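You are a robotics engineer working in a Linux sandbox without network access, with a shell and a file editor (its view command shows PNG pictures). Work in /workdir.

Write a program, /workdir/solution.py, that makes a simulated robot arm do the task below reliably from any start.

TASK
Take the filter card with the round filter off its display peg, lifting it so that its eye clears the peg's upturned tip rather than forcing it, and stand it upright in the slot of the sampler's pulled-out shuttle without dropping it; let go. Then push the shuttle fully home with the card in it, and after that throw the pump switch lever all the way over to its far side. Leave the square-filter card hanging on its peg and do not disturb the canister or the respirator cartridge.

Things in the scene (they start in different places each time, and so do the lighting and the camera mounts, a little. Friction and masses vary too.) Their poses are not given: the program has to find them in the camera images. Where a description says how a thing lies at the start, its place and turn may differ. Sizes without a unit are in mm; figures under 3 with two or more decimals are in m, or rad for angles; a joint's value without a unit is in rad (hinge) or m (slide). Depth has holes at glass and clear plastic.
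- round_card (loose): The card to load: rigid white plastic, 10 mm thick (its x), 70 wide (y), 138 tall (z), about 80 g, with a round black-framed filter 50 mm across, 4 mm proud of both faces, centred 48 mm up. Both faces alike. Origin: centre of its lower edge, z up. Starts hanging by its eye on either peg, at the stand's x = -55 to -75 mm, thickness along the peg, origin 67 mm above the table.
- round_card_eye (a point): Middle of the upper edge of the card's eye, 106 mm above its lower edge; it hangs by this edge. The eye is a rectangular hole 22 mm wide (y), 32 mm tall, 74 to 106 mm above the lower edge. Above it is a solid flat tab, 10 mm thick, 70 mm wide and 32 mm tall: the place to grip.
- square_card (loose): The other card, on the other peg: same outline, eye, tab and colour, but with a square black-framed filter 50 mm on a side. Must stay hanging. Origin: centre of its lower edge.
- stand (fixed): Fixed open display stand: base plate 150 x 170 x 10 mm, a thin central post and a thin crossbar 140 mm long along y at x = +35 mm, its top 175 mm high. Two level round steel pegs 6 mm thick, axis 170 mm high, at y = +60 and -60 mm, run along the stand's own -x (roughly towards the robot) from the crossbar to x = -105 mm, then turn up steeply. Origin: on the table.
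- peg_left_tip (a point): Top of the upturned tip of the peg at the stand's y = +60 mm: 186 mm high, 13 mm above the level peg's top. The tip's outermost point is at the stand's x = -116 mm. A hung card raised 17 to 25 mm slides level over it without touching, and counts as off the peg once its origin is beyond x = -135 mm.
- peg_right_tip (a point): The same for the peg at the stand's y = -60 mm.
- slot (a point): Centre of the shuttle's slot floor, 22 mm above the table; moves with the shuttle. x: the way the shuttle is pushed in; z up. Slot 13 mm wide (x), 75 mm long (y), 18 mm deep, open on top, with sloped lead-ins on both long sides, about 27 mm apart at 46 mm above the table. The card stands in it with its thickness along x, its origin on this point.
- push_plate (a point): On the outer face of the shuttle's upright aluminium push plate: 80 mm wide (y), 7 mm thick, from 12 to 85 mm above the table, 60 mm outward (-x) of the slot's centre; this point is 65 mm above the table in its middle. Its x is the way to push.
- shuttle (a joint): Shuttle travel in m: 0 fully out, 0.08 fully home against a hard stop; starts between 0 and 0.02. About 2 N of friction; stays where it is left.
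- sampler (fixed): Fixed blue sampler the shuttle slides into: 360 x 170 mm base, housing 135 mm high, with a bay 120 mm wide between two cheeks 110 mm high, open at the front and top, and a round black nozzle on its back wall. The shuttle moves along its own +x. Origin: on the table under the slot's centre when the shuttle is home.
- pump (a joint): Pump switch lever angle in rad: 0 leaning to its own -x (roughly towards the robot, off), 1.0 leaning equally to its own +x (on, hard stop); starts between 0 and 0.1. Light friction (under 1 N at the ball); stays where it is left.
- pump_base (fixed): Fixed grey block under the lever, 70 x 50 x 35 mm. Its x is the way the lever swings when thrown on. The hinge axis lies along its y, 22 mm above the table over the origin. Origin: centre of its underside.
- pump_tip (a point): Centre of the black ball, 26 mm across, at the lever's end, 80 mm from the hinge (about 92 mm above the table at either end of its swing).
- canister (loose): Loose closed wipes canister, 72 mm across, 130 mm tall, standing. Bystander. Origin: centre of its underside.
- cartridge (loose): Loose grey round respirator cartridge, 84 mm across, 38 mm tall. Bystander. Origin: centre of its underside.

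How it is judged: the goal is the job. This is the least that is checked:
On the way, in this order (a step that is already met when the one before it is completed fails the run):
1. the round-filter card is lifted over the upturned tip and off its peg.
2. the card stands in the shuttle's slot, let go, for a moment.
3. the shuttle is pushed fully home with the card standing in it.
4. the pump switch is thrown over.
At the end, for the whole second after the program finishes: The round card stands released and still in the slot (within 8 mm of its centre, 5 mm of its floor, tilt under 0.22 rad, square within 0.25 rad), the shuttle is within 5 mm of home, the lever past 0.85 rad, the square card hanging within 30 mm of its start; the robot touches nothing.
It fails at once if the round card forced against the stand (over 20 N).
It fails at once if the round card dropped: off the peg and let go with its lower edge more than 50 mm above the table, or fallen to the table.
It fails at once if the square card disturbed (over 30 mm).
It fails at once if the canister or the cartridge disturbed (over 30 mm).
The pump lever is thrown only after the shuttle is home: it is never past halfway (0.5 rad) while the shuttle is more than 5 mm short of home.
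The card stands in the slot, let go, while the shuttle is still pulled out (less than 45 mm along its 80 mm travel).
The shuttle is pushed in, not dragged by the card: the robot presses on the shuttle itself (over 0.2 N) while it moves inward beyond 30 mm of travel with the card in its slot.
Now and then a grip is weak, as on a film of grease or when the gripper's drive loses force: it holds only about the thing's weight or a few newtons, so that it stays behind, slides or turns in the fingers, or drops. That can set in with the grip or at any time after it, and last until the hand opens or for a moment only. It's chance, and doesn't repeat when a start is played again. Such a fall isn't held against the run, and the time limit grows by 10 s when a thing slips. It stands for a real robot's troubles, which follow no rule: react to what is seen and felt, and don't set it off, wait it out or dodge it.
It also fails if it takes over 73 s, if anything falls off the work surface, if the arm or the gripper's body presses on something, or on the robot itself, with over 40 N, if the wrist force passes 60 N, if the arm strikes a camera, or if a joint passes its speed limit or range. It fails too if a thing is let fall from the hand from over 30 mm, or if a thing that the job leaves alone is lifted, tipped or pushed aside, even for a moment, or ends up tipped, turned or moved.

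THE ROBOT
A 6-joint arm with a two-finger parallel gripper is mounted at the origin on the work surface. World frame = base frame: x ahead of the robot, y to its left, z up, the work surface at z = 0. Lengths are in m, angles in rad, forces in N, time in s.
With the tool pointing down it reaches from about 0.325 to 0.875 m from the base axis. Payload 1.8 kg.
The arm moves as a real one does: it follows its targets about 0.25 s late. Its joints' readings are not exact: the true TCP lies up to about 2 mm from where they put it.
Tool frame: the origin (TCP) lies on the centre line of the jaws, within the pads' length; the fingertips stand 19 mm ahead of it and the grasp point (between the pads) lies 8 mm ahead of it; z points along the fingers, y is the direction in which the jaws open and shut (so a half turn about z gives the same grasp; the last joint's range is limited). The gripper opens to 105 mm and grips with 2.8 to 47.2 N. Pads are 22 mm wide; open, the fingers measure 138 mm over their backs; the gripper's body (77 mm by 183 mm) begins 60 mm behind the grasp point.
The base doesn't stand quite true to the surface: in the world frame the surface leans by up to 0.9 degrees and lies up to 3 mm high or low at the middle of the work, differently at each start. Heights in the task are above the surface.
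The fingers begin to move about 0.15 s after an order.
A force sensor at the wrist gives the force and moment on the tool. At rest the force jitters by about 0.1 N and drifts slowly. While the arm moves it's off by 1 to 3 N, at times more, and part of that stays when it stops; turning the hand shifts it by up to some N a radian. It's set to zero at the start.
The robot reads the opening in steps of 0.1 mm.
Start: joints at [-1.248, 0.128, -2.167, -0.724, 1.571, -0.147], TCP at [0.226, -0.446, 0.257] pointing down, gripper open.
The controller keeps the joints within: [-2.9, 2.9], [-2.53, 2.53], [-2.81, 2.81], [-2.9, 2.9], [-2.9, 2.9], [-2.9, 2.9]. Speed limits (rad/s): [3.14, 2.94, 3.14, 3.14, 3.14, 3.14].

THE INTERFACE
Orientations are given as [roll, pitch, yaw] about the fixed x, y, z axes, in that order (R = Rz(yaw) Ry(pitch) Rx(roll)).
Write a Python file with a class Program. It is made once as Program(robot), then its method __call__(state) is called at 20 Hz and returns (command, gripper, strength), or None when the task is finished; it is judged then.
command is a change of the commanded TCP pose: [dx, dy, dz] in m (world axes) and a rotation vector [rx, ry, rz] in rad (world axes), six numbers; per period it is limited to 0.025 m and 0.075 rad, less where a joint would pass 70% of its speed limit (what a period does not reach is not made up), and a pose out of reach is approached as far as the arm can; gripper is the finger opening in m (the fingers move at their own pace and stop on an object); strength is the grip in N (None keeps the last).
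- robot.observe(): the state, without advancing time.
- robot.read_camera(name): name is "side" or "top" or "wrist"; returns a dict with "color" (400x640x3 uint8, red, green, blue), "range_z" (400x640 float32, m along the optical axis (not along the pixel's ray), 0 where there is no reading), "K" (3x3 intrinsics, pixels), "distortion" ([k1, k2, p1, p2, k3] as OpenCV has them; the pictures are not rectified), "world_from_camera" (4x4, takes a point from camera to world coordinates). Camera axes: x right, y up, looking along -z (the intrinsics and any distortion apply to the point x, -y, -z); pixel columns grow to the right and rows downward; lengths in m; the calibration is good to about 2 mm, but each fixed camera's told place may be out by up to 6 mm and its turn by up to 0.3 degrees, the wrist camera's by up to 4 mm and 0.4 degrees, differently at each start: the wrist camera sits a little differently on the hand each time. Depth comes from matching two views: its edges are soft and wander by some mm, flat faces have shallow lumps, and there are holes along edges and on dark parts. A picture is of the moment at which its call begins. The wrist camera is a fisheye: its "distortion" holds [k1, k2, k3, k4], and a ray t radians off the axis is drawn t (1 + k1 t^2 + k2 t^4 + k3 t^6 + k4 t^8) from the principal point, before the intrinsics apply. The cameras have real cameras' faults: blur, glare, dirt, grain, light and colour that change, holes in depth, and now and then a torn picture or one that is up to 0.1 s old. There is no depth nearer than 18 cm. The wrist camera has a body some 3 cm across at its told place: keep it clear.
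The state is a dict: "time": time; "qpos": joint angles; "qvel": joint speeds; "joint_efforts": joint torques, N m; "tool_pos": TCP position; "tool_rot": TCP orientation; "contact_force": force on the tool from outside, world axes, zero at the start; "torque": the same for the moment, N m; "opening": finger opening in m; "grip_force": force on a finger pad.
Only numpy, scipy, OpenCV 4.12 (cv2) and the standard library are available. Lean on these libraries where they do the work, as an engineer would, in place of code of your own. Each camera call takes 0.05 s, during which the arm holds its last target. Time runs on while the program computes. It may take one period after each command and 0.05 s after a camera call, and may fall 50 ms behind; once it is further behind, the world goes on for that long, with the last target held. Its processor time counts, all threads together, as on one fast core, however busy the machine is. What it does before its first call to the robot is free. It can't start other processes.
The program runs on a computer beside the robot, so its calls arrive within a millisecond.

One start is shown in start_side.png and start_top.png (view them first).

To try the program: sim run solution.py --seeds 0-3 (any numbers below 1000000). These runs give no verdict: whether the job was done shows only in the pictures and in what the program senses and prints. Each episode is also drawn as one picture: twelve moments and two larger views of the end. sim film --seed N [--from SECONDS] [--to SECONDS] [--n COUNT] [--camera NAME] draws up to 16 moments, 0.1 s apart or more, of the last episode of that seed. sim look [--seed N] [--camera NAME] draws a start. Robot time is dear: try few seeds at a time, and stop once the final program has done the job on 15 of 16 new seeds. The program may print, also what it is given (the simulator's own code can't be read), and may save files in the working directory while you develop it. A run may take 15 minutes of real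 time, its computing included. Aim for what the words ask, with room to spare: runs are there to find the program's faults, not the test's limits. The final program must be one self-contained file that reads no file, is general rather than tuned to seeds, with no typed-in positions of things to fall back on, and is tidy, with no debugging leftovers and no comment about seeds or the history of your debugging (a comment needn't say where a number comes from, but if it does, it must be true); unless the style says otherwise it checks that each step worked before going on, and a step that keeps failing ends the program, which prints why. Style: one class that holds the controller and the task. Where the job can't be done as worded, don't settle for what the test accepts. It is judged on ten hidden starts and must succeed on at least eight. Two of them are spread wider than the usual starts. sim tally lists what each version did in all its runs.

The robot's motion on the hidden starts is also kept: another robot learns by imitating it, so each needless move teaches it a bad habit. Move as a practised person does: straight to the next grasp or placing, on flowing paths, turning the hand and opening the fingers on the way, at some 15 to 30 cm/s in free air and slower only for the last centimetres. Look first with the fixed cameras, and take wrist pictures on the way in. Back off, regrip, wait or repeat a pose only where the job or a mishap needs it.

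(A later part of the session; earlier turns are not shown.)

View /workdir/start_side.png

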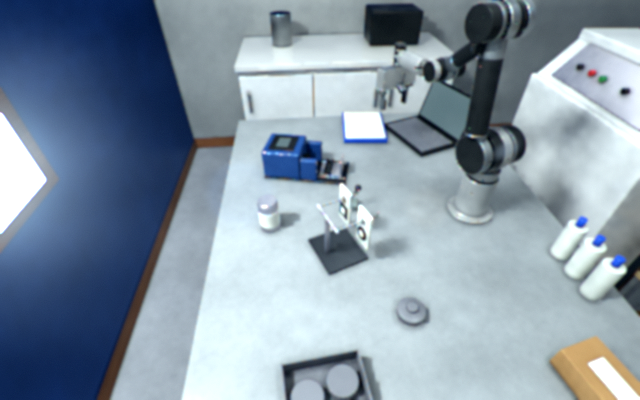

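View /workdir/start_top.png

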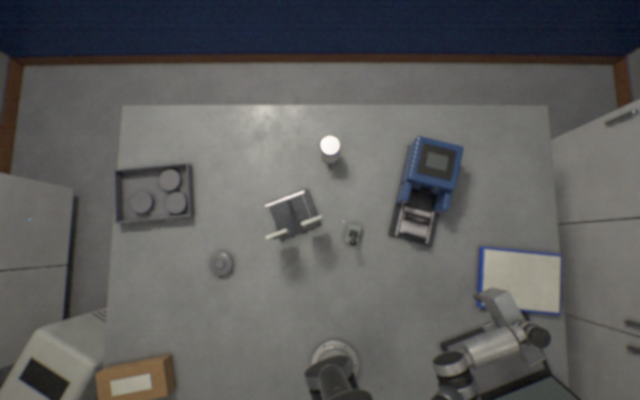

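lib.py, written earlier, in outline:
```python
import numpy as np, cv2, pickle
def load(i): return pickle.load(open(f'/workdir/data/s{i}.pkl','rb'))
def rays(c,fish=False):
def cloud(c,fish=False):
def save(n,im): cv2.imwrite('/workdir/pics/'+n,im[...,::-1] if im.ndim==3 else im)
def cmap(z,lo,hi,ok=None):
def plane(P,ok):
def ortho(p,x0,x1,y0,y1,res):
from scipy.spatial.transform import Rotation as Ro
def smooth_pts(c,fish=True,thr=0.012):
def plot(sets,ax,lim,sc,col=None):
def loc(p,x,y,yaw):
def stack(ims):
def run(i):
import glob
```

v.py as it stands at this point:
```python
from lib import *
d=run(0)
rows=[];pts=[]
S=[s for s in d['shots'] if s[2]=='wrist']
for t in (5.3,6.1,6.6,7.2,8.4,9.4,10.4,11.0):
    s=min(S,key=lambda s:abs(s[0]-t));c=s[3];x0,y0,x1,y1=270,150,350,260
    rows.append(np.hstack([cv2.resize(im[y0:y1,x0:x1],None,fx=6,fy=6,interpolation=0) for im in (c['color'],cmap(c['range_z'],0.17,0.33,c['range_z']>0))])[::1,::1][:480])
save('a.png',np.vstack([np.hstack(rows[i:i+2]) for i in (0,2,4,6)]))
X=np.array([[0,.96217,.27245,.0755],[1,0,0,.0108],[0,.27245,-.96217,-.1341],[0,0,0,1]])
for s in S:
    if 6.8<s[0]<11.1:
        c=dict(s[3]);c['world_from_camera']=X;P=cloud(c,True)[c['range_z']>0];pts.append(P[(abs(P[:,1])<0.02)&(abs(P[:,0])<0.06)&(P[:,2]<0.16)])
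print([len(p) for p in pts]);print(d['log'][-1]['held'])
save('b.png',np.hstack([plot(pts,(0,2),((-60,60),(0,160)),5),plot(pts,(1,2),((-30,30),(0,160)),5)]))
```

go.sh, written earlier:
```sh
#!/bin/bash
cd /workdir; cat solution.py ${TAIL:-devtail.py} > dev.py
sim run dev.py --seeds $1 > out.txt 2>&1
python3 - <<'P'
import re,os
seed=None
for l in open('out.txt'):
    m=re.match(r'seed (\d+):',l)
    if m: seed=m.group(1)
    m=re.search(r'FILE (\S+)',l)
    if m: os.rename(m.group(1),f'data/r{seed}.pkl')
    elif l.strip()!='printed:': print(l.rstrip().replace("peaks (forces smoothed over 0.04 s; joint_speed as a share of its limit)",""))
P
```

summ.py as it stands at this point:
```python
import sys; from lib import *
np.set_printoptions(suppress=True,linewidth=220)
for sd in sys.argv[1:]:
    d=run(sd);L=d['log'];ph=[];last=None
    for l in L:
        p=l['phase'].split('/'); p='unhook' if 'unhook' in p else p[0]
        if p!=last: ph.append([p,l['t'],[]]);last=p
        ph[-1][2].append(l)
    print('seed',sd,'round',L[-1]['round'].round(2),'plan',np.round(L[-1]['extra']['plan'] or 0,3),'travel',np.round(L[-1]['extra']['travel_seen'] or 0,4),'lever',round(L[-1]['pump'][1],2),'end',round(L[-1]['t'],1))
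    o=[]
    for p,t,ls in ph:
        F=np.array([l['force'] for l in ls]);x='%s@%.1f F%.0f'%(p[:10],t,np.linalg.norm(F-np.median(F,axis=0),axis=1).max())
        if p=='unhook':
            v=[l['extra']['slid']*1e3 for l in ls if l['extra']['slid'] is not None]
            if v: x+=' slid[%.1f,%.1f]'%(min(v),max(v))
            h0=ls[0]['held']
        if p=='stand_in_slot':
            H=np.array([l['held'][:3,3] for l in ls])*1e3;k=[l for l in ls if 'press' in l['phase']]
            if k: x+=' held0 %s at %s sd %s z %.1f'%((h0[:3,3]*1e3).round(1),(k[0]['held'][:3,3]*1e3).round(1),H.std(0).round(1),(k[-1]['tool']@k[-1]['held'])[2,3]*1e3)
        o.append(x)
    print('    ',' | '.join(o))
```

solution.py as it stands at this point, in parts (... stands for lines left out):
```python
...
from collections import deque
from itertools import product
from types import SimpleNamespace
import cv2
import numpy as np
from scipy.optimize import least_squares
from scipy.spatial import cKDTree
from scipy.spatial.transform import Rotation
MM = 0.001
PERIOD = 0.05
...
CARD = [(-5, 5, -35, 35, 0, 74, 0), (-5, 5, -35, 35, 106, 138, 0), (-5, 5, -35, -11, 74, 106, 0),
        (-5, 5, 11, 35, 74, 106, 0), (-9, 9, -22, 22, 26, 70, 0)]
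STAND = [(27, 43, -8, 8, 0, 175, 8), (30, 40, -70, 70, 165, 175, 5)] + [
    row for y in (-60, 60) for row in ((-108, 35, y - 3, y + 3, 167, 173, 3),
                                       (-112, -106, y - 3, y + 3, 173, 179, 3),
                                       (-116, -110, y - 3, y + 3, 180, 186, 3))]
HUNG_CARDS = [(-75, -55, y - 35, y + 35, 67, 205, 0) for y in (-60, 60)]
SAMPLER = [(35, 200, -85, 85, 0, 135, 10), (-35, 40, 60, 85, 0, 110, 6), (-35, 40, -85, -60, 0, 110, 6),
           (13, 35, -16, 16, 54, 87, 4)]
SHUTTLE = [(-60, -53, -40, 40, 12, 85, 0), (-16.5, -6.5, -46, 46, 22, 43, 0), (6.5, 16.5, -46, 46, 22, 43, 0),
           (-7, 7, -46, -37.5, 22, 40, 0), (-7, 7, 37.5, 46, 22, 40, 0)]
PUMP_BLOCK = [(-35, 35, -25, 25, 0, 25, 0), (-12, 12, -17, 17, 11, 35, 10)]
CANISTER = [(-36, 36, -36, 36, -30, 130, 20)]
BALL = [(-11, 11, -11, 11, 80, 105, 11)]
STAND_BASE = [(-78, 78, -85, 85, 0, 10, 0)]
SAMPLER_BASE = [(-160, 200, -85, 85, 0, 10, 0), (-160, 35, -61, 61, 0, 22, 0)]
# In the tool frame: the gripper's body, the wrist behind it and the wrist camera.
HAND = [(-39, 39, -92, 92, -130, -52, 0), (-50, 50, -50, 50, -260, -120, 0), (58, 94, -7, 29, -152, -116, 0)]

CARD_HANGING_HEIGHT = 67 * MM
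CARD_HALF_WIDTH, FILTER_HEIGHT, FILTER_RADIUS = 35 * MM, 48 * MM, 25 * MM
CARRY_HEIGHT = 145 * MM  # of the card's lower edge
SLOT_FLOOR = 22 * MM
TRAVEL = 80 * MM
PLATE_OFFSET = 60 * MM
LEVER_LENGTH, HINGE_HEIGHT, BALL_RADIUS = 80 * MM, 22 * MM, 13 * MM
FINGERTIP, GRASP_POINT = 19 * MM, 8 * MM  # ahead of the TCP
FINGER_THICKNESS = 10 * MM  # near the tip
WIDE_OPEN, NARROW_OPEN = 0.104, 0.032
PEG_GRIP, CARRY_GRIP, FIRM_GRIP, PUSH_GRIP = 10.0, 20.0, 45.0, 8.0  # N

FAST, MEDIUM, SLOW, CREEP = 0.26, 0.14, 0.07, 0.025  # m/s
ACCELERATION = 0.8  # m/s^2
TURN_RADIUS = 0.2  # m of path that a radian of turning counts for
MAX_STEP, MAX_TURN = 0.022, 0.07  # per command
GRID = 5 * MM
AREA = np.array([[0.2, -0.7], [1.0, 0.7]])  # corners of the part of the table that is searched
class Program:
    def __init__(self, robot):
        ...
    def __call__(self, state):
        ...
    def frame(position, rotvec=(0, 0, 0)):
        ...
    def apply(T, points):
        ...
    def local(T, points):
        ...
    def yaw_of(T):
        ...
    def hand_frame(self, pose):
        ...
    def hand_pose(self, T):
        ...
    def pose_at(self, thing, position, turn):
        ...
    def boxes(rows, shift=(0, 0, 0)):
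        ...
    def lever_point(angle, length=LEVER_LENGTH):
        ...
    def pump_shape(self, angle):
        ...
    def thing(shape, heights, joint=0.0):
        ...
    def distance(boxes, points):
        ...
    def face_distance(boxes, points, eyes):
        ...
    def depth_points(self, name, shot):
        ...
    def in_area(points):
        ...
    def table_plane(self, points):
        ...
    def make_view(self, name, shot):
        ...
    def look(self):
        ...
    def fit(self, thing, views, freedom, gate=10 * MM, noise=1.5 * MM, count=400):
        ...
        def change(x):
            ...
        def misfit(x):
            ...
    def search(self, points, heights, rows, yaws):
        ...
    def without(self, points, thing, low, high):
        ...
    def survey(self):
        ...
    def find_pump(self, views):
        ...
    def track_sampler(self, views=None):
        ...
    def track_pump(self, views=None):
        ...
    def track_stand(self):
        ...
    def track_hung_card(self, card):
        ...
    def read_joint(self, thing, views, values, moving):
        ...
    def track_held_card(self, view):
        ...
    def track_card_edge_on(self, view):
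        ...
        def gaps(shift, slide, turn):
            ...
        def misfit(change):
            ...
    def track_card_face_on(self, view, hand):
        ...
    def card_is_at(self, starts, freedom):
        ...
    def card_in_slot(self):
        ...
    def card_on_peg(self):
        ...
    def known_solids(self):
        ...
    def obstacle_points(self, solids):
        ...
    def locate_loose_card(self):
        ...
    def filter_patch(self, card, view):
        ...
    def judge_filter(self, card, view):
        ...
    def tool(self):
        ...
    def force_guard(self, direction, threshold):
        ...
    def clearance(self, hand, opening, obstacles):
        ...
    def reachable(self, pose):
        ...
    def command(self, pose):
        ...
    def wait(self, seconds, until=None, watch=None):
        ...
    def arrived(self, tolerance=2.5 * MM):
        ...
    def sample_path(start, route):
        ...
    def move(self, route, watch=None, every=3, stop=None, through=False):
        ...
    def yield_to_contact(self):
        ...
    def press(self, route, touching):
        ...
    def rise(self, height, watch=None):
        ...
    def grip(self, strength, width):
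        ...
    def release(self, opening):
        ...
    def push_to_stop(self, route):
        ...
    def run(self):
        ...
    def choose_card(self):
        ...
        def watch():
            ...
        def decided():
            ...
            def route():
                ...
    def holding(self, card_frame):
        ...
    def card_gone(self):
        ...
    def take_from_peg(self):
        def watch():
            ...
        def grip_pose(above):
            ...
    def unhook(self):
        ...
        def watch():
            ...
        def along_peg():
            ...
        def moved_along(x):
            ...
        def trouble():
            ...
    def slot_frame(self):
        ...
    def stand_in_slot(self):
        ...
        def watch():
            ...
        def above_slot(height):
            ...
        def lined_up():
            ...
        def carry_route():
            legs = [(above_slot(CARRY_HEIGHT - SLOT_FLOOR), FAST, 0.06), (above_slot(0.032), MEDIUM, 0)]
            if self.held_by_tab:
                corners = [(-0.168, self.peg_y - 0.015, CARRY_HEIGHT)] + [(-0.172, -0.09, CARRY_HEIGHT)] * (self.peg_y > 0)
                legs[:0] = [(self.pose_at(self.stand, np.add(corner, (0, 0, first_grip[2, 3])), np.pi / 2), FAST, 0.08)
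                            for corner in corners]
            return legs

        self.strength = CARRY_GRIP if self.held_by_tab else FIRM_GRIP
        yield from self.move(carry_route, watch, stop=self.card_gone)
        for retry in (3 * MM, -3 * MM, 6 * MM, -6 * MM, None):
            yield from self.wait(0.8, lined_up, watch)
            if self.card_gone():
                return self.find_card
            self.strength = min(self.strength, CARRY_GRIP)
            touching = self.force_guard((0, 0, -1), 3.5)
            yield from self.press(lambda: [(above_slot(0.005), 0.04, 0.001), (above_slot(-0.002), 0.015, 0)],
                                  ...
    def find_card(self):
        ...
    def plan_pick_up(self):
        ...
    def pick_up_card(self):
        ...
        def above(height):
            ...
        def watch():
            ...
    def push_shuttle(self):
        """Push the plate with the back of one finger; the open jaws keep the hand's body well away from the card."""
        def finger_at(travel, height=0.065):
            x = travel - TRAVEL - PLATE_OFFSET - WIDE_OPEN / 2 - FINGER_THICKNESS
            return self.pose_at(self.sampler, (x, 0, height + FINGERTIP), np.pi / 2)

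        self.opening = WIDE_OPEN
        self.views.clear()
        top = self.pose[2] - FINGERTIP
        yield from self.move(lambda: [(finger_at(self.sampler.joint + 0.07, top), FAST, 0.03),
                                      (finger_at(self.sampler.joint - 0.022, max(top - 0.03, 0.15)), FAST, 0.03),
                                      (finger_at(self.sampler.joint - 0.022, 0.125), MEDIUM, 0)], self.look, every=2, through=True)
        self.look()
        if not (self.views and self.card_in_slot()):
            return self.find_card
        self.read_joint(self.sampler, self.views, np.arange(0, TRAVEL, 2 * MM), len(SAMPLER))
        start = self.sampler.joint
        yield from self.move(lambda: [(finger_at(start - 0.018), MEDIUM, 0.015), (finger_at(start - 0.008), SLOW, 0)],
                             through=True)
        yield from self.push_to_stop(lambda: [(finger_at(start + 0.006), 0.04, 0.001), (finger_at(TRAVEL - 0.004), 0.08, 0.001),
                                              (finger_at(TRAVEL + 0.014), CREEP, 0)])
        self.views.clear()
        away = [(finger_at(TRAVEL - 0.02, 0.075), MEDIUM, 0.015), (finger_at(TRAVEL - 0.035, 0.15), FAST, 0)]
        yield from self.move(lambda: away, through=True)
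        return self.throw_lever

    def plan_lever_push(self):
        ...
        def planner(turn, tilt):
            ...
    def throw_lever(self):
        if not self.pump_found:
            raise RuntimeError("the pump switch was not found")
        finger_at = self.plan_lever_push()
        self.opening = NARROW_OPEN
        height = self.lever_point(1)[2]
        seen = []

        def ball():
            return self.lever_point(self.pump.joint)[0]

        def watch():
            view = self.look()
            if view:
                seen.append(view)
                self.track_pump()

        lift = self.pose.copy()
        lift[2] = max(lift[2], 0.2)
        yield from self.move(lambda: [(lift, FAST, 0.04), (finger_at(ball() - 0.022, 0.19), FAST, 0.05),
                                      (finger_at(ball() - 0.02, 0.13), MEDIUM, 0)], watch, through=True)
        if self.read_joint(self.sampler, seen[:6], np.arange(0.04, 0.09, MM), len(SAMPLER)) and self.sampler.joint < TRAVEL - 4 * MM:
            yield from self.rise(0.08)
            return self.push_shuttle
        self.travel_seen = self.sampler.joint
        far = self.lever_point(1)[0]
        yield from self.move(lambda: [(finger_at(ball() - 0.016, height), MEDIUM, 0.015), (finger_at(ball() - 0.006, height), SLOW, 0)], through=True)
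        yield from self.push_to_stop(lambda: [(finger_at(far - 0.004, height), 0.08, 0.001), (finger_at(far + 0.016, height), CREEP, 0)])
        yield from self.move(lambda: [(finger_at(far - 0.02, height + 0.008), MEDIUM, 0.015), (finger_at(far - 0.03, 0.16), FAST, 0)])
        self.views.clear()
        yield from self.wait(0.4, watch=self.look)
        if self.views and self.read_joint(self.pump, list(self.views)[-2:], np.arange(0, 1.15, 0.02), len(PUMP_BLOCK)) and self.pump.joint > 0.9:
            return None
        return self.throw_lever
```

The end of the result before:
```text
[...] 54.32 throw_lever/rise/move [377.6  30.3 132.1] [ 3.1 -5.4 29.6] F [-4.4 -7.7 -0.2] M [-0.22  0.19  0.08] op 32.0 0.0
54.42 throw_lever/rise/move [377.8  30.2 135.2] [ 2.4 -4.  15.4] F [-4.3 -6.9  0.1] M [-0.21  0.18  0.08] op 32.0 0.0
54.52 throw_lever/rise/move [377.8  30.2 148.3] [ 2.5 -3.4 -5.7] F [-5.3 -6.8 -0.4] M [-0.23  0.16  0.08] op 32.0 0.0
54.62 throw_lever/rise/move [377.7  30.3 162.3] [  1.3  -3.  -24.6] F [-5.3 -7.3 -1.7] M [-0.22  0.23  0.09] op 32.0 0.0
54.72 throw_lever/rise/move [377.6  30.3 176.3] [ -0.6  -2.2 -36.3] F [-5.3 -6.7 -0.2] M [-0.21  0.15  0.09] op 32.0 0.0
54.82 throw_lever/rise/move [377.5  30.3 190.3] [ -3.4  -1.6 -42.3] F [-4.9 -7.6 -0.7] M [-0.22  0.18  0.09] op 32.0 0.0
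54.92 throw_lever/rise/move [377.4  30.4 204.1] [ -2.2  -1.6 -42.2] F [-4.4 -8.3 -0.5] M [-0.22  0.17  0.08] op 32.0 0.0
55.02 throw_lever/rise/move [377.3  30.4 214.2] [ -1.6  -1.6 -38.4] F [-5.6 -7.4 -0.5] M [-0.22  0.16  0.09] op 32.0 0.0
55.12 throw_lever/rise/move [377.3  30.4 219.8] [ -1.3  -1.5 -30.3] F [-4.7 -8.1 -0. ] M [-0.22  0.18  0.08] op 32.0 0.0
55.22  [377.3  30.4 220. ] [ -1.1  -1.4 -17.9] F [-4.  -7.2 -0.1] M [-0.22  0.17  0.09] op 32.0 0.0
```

```bash
cd /workdir; cat > off.py <<'E'
from lib import *
import solution as S
np.set_printoptions(suppress=True,linewidth=220)
def prog(d,t):
    p=S.Program(None);l=min(d['log'],key=lambda l:abs(l['t']-t));p.world_from_table=d['shots'][-1][6]
    for n in ('sampler','stand','pump'): getattr(p,n).T,getattr(p,n).joint=l[n]
    for c,k in zip(p.cards,l['cards']): c.T=k[0]
    p.held=l['held'].copy();p.state=l['st'];return p
def views(p,d,a,b): return [(s[0],p.make_view(s[2],s[3])) for s in d['shots'] if a<=s[0]<=b]
E
cat > v.py <<'E'
from off import *
d=run(0);p=prog(d,16.5);V=views(p,d,16.3,18.2)
for t,v in V:
    ok=p.read_joint(p.sampler,[v],np.arange(0.04,0.09,0.001),len(S.SAMPLER));j=p.sampler.joint;n=p.track_sampler([v]);print(round(t,2),v.T[:3,3].round(3),ok,round(j,4),round(p.sampler.joint,4),int(n),p.sampler.T[:2,3].round(4))
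P=[p.local(p.sampler.T,v.points) for t,v in V]
save('a.png',plot([q[abs(q[:,1])<0.03] for q in P],(0,2),((-170,60),(0,170)),5))
print([round(l['tool'][0,3]*1e3,1) for l in d['log'] if 14.7<l['t']<14.95],[l['st']['grip_force'].__round__(1) for l in d['log'] if 14.7<l['t']<14.95])
E
python3 v.py
```

View /workdir/pics/a.png

```text
16.57 [ 0.488 -0.187  0.282] True 0.073 0.0756 2078 [ 0.6228 -0.2661]
16.77 [ 0.479 -0.186  0.313] True 0.073 0.0758 3310 [ 0.6227 -0.2665]
16.97 [ 0.476 -0.185  0.333] True 0.073 0.0755 3290 [ 0.6225 -0.2665]
17.17 [ 0.475 -0.184  0.335] True 0.0735 0.0754 3061 [ 0.6227 -0.2666]
17.37 [ 0.468 -0.153  0.331] True 0.073 0.0754 2891 [ 0.6228 -0.2665]
17.57 [ 0.459 -0.11   0.332] True 0.073 0.0752 2994 [ 0.6233 -0.2666]
17.77 [ 0.449 -0.065  0.332] True 0.0725 0.0752 2557 [ 0.6236 -0.2665]
17.97 [ 0.438 -0.02   0.332] True 0.073 0.0751 2079 [ 0.6237 -0.2661]
18.17 [0.428 0.024 0.332] True 0.073 0.0746 1412 [ 0.6242 -0.266 ]
[np.float64(409.7), np.float64(412.9), np.float64(416.9), np.float64(421.0), np.float64(424.7)] [0.0, 0.0, 0.0, 1.0, 1.2]
```

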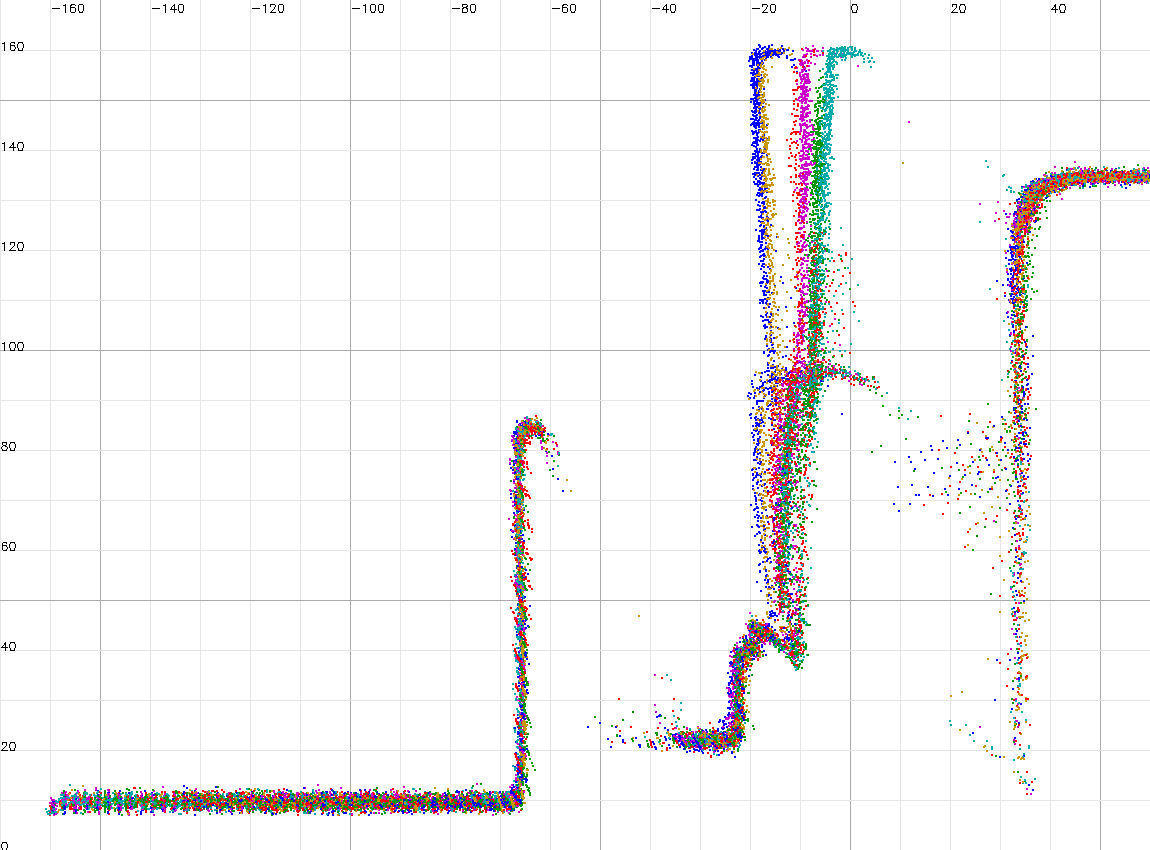

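```bash
cd /workdir; cat > ed.py <<'E'
def edit(pairs,fn='/workdir/solution.py'):
    s=open(fn).read()
    for a,b in pairs:
        assert s.count(a)==1,(s.count(a),a)
        s=s.replace(a,b)
    open(fn,'w').write(s)
E
python3 - <<'E'
from ed import edit
edit([("""SAMPLER = [(35, 200, -85, 85, 0, 135, 10), (-35, 40, 60, 85, 0, 110, 6), (-35, 40, -85, -60, 0, 110, 6),
           (13, 35, -16, 16, 54, 87, 4)]""","""SAMPLER = [(40, 205, -85, 85, 0, 135, 10), (-30, 45, 60, 85, 0, 110, 6), (-30, 45, -85, -60, 0, 110, 6),
           (18, 40, -16, 16, 54, 87, 4)]"""),
("[(-160, 200, -85, 85, 0, 10, 0), (-160, 35, -61, 61, 0, 22, 0)]","[(-155, 205, -85, 85, 0, 10, 0), (-155, 40, -61, 61, 0, 22, 0)]"),
("FINGER_THICKNESS = 10 * MM  # near the tip","FINGER_THICKNESS = 16.5 * MM"),
("(finger_at(start + 0.006), 0.04, 0.001), (finger_at(TRAVEL - 0.004), 0.08, 0.001)","(finger_at(start + 0.006), 0.035, 0.001), (finger_at(TRAVEL - 0.007), 0.08, 0.001)"),
("(finger_at(TRAVEL + 0.014), CREEP, 0)","(finger_at(TRAVEL + 0.014), 0.02, 0)"),
("finger_at(TRAVEL - 0.035, 0.15)","finger_at(TRAVEL - 0.03, 0.11)"),
("""        if self.read_joint(self.sampler, seen[:6], np.arange(0.04, 0.09, MM), len(SAMPLER)) and self.sampler.joint < TRAVEL - 4 * MM:
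""","""        self.read_joint(self.sampler, seen[:6], np.arange(0, 0.09, 2 * MM), len(SAMPLER))
        self.track_sampler(seen[:6])
        if self.sampler.joint < TRAVEL - 3 * MM:
"""),
("above_slot(-0.002)","above_slot(-0.003)"),
])
E
sed -i "s/print('seed',sd,/print('seed',sd,'tr0',round([l for l in L if 'choose' in l['phase']][-1]['sampler'][1]*1e3,1),/" summ.py
./go.sh 0-3; python3 summ.py 0 1 2 3
```

```text
seed 0: ran (23.29 s, 0.19 s of it while the program computed)
  : {'wrist_N': 21.27, 'joint_speed': 0.31}
seed 1: ran (22.52 s, 0.17 s of it while the program computed)
  : {'wrist_N': 22.01, 'joint_speed': 0.24}
seed 2: ran (25.17 s, 0.23 s of it while the program computed)
  : {'wrist_N': 22.98, 'joint_speed': 0.24}
seed 3: ran (26.25 s, 0.2 s of it while the program computed)
  : {'wrist_N': 22.24, 'joint_speed': 0.25}
seed 0 drawn, picture: /workdir/pics/film_29_0.png
seed 1 drawn, picture: /workdir/pics/film_29_1.png
seed 2 drawn, picture: /workdir/pics/film_29_2.png
seed 3 drawn, picture: /workdir/pics/film_29_3.png
4 run
seed 0 tr0 11.2 round [ 0.51 -0.5 ] plan [0.   0.   0.04] travel 0.08 lever 0.97 end 21.8
     choose_car@0.0 F6 | take_from_@3.1 F4 | unhook@5.2 F7 slid[0.6,1.2] | stand_in_s@6.7 F5 held0 [ -0.1  -0.  134. ] at [  0.3   1.1 135.5] sd [0.3 0.4 0.2] z 20.9 | push_shutt@12.7 F20 | throw_leve@16.5 F21 | @21.8 F0
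seed 1 tr0 7.6 round [ 0.68 -0.34] plan [0.   0.   0.04] travel 0.0803 lever 0.97 end 21.0
     choose_car@0.0 F4 | take_from_@2.7 F4 | unhook@5.1 F6 slid[-0.8,0.2] | stand_in_s@6.6 F9 held0 [  0.4  -0.  134. ] at [ -1.2  -2.5 134.8] sd [0.2 0.2 0.3] z 22.1 | push_shutt@12.3 F18 | throw_leve@16.1 F21 | @21.0 F0
seed 2 tr0 14.5 round [0.78 0.06] plan [0.   0.   0.04] travel 0.0802 lever 0.95 end 23.7
     choose_car@0.0 F3 | take_from_@5.3 F2 | unhook@7.4 F4 slid[1.0,3.7] | stand_in_s@8.8 F4 held0 [  0.1  -0.  134. ] at [  0.    0.3 137.2] sd [0.3 0.4 0.6] z 20.9 | push_shutt@14.7 F19 | throw_leve@18.5 F24 | @23.7 F0
seed 3 tr0 13.5 round [ 0.63 -0.38] plan [0.   0.   0.04] travel 0.0802 lever 0.97 end 24.8
     choose_car@0.0 F2 | take_from_@2.7 F3 | unhook@5.0 F6 slid[0.7,1.2] | stand_in_s@6.5 F16 held0 [  0.4  -0.  134.2] at [  2.1   0.6 133.1] sd [2.1 0.6 0.9] z 21.3 | push_shutt@16.1 F18 | throw_leve@19.9 F22 | @24.8 F0
```

View /workdir/pics/film_29_3.png

```bash
cd /workdir; cat > v.py <<'E'
from off import *
d=run(3)
for l in d['log'][::2]:
    if 8.5<l['t']<15.8: print('%.2f'%l['t'],l['phase'][14:26],(l['held'][:3,3]*1e3).round(1),round(l['held'][2,1],3),(S.Program.local(l['sampler'][0],(l['tool']@l['held'])[:3,3])*1e3).round(1),round(l['sampler'][1]*1e3,1),l['force'].round(0),l['st']['grip_force'].__round__(1))
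E
python3 v.py
cat > patches.py <<'E'
from off import *
import sys
rows=[]
for sd in sys.argv[1:]:
    d=run(sd);T=[l['t'] for l in d['log'] if 'choose' in l['phase']];p=prog(d,T[-1]+1);r=[[],[]]
    V=[(t,v) for t,v in views(p,d,1.5,T[-1]+0.1) if v is not None and np.linalg.norm(v.T[:2,3]-p.stand.T[:2,3])<0.42][:14]
    for t,v in V:
        for i in (0,1):
            a,px=p.filter_patch(p.cards[i],v);im=np.zeros((65,65),np.uint8) if a is None else a.astype(np.uint8)
            im=cv2.cvtColor(cv2.resize(im,None,fx=1.4,fy=1.4),cv2.COLOR_GRAY2RGB);cv2.putText(im,'%.2f'%p.judge_filter(p.cards[i],v),(0,10),0,0.4,(255,0,0));r[i].append(im)
    rows+=[np.hstack(r[0]),np.hstack(r[1])]
save('b.png',stack(rows))
E
python3 patches.py 0 1 2 3
```

View /workdir/pics/b.png

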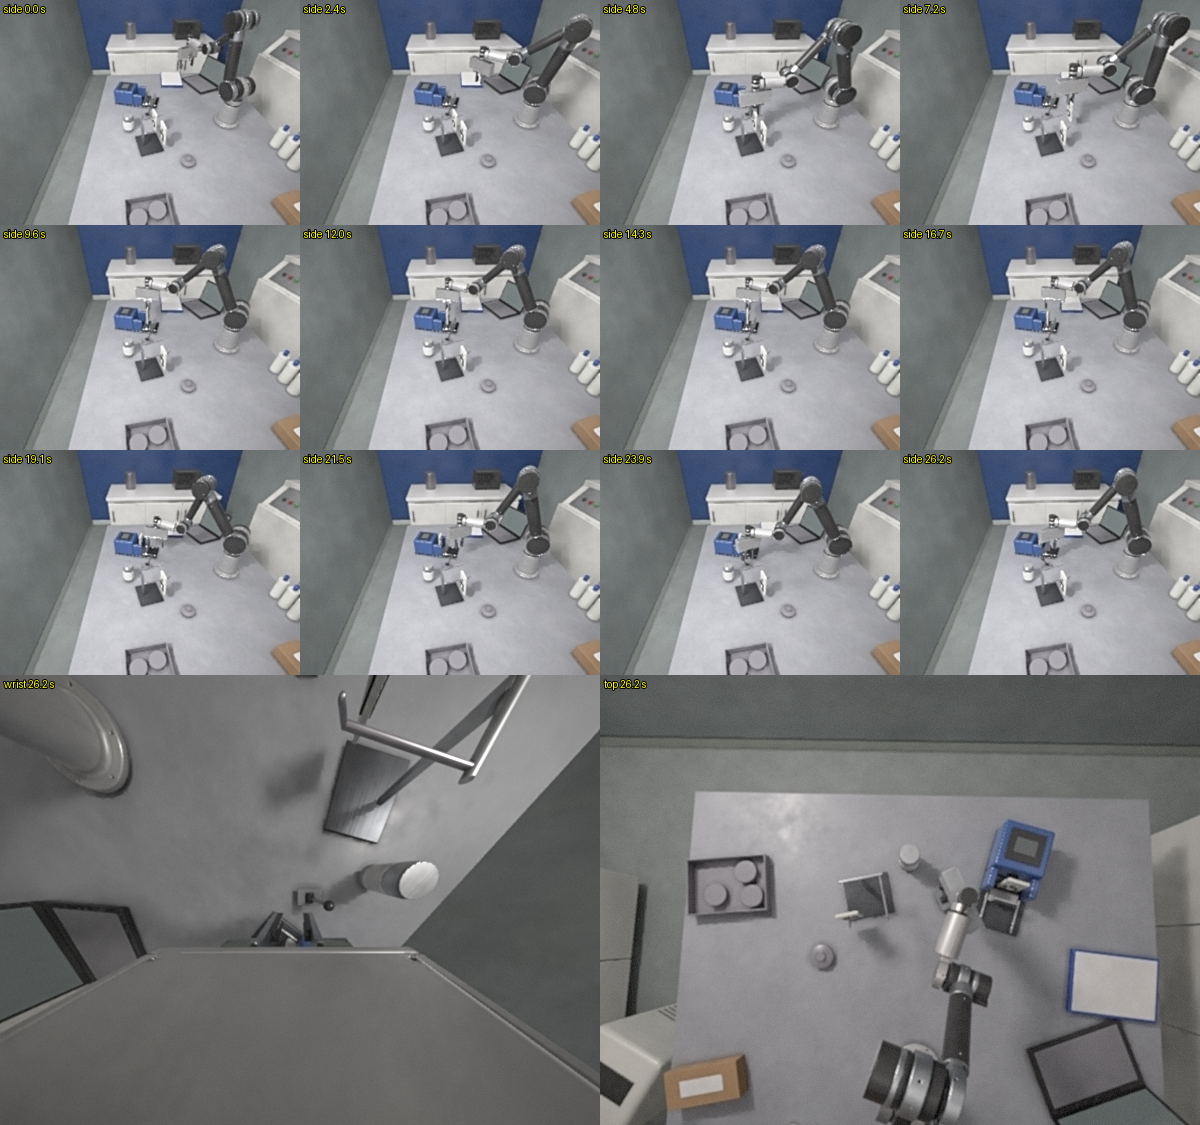

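```text
8.60 move [  2.5   0.4 134.2] -0.008 [-103.9   55.2  149.3] 13.2 [-1. -1.  0.] 20.0
8.75 move [  2.3   0.4 134. ] -0.013 [-88.2  31.3 145. ] 13.8 [-2. -1. -1.] 20.0
8.85 move [  2.4   0.3 133.6] -0.012 [-82.3  19.3 137.6] 13.4 [-2. -1. -0.] 20.0
9.00 move [  2.4   0.3 133.6] -0.012 [-73.9   8.  120.6] 13.4 [-1. -2. -1.] 20.0
9.15 move [  2.5   0.3 133.4] -0.014 [-64.9   1.9 104.9] 13.5 [-0. -1. -0.] 20.0
9.25 move [  2.3   0.4 133.3] -0.001 [-62.7   0.4  92.7] 13.5 [-2. -1. -0.] 20.0
9.40 wait [  2.2   0.5 133.2] -0.006 [-62.5  -0.9  73.8] 13.3 [-2. -1. -1.] 20.0
9.60 wait [  2.2   0.5 133.1] -0.006 [-65.   -1.8  59.2] 13.0 [-2. -1. -1.] 20.0
9.80 wait [  2.1   0.6 133. ] 0.003 [-64.9  -1.6  57.2] 13.2 [-2. -1. -1.] 20.0
10.00 press/move [  2.1   0.6 133.1] -0.015 [-65.3  -1.1  55.9] 13.3 [-2. -1. -1.] 20.0
10.15 press/move [  2.1   0.6 133.1] -0.015 [-65.5  -0.9  55.4] 13.3 [-2. -1. -1.] 20.0
10.25 press/move [  2.1   0.6 133.1] -0.015 [-64.9  -1.1  54.3] 13.3 [-1. -1. -0.] 20.0
10.35 press/move [  2.1   0.6 133.1] -0.015 [-65.2  -1.1  49.8] 13.3 [-2. -1. -1.] 20.0
10.45 press/move [  2.1   0.6 133.1] -0.015 [-66.1  -1.7  44.6] 13.3 [-2. -1. -1.] 20.0
10.55 press/move [  2.1   0.6 133.1] -0.015 [-66.4  -2.6  40.3] 13.3 [-2. -1. -1.] 20.0
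10.65 rise/move [  2.5   0.2 133.2] -0.015 [-65.   -3.1  38. ] 13.1 [-4.  4. 12.] 20.1
10.80 rise/move [  2.5   0.2 133.2] -0.015 [-63.6  -5.7  37.4] 13.1 [-2. -0.  7.] 20.0
10.90 rise/wait [  2.5   0.2 133.2] -0.015 [-64.2  -5.4  37.4] 13.1 [-0. -1.  9.] 20.0
11.00 rise/wait [  2.5   0.2 133.2] -0.015 [-68.3  -3.9  38.2] 13.1 [ 1. -2. -1.] 20.1
11.10 rise/wait [  2.5   0.2 133.2] -0.015 [-70.8  -3.1  41. ] 13.1 [-1. -1. -1.] 20.0
11.20 wait [ -0.5   0.8 132.6] 0.016 [-69.2  -6.4  45.8] 13.2 [-2. -0. -1.] 20.0
11.40 wait [ -0.4   0.4 132.6] 0.014 [-67.4  -7.6  50.1] 12.8 [-2. -1. -1.] 20.0
11.60 wait [ -0.3   0.4 132.7] 0.007 [-67.   -7.4  51. ] 12.6 [-2. -1. -1.] 20.0
11.75 wait [ -0.4   1.  132.9] 0.019 [-66.4  -6.2  50.9] 13.0 [-2. -1. -1.] 20.0
11.95 wait [ -0.8   0.8 133. ] 0.019 [-65.6  -0.3  51.3] 12.9 [-1. -0. -1.] 20.0
12.15 press/move [ -0.3   0.8 132.9] 0.01 [-65.5   2.   51.3] 12.9 [-2. -1. -1.] 20.0
12.30 press/move [ -0.3   0.8 132.9] 0.01 [-65.4   2.3  51.3] 12.9 [-2. -1. -1.] 20.0
12.40 press/move [ -0.3   0.8 132.9] 0.01 [-65.4   2.5  51.3] 12.9 [-2. -1. -1.] 20.0
12.50 press/move [ -0.3   0.8 132.9] 0.01 [-63.2   2.   51.5] 12.9 [-1. -1. -0.] 20.0
12.60 press/move [ -0.3   0.8 132.9] 0.01 [-62.9   2.1  46.6] 12.9 [-2. -1. -0.] 20.0
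12.70 press/yield_ [ -0.3   0.8 132.9] 0.01 [-64.8   2.7  39. ] 12.9 [-6. -2. 15.] 20.0
12.85 rise/move [ -0.    0.7 132.8] 0.008 [-65.9   3.2  32.7] 12.6 [-2. -3. -1.] 20.0
12.95 rise/wait [ -0.    0.7 132.8] 0.008 [-66.2   3.3  32.6] 12.6 [-1. -4.  0.] 20.0
13.05 rise/wait [ -0.    0.7 132.8] 0.008 [-69.9   5.1  34.2] 12.6 [-1. -3. -3.] 20.0
13.15 wait [ -0.    0.7 132.8] 0.008 [-67.8   4.9  43. ] 12.6 [-1. -0. -1.] 20.0
13.30 wait [ -1.3   1.  132.8] 0.025 [-64.8   2.8  50.4] 12.5 [-2. -1. -1.] 20.0
13.50 move [ -2.    1.7 132.6] 0.024 [-64.2   2.2  51.1] 12.3 [-2. -1. -1.] 20.0
13.65 wait [ -2.2   1.5 132.5] 0.028 [-64.2   2.2  51.4] 12.1 [-1. -1. -1.] 20.0
13.85 wait [ -2.2   1.7 132.8] 0.032 [-64.    0.1  52.1] 12.2 [-2. -1. -1.] 20.0
14.05 press/move [ -2.4   1.8 132.8] 0.033 [-64.5  -3.1  52.5] 12.4 [-2. -1. -1.] 20.0
14.20 press/move [ -2.4   1.8 132.8] 0.033 [-64.6  -3.9  52.5] 12.4 [-2. -1. -1.] 20.0
14.30 press/move [ -2.4   1.8 132.8] 0.033 [-64.8  -3.9  52.4] 12.4 [-1. -1. -0.] 20.0
14.40 press/move [ -2.4   1.8 132.8] 0.033 [-65.6  -3.6  50.1] 12.4 [-2. -1. -0.] 20.0
14.50 press/move [ -2.4   1.8 132.8] 0.033 [-65.7  -3.6  44.7] 12.4 [-2. -0. -1.] 20.0
14.60 press/move [ -2.4   1.8 132.8] 0.033 [-66.5  -3.3  38.1] 12.4 [-1. -1.  1.] 20.0
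14.70 press/move [ -2.4   1.8 132.8] 0.033 [-67.1  -3.1  32.6] 12.4 [-2. -1. -1.] 20.0
14.80 press/move [ -2.4   1.8 132.8] 0.033 [-67.2  -3.1  28.9] 12.4 [-2. -1. -1.] 20.0
14.90 press/move [ -2.4   1.8 132.8] 0.033 [-67.   -3.1  26.8] 12.4 [-2. -1. -1.] 20.0
15.00 press/move [ -2.4   1.8 132.8] 0.033 [-66.8  -3.1  25.2] 12.4 [-2. -0. -1.] 20.0
15.10 press/wait [ -2.4   1.8 132.8] 0.033 [-66.7  -3.1  23.7] 12.4 [-2. -1. -0.] 20.0
15.20 press/wait [ -2.4   1.8 132.8] 0.033 [-66.7  -3.1  22.1] 12.4 [-1. -0. -0.] 20.0
15.30 press/yield_ [ -2.4   1.8 132.8] 0.033 [-66.3  -3.2  21.3] 12.4 [-3.  1.  6.] 20.0
15.45 release/wait [ -2.3   1.7 132.8] 0.028 [-66.   -3.2  21.3] 12.3 [-3.  2.  6.] 20.0
15.55 release/wait [ -2.3   1.7 132.8] 0.028 [-65.9  -3.1  21.3] 12.3 [-3.  2.  6.] 20.0
15.65 rise/move [ -2.3   1.7 132.8] 0.028 [-66.1  -3.1  21.1] 12.3 [-1. -0. -0.] 0.0
15.75 rise/move [ -2.3   1.7 132.8] 0.028 [-66.1  -3.2  21.2] 12.3 [-1. -1.  0.] 0.0
```

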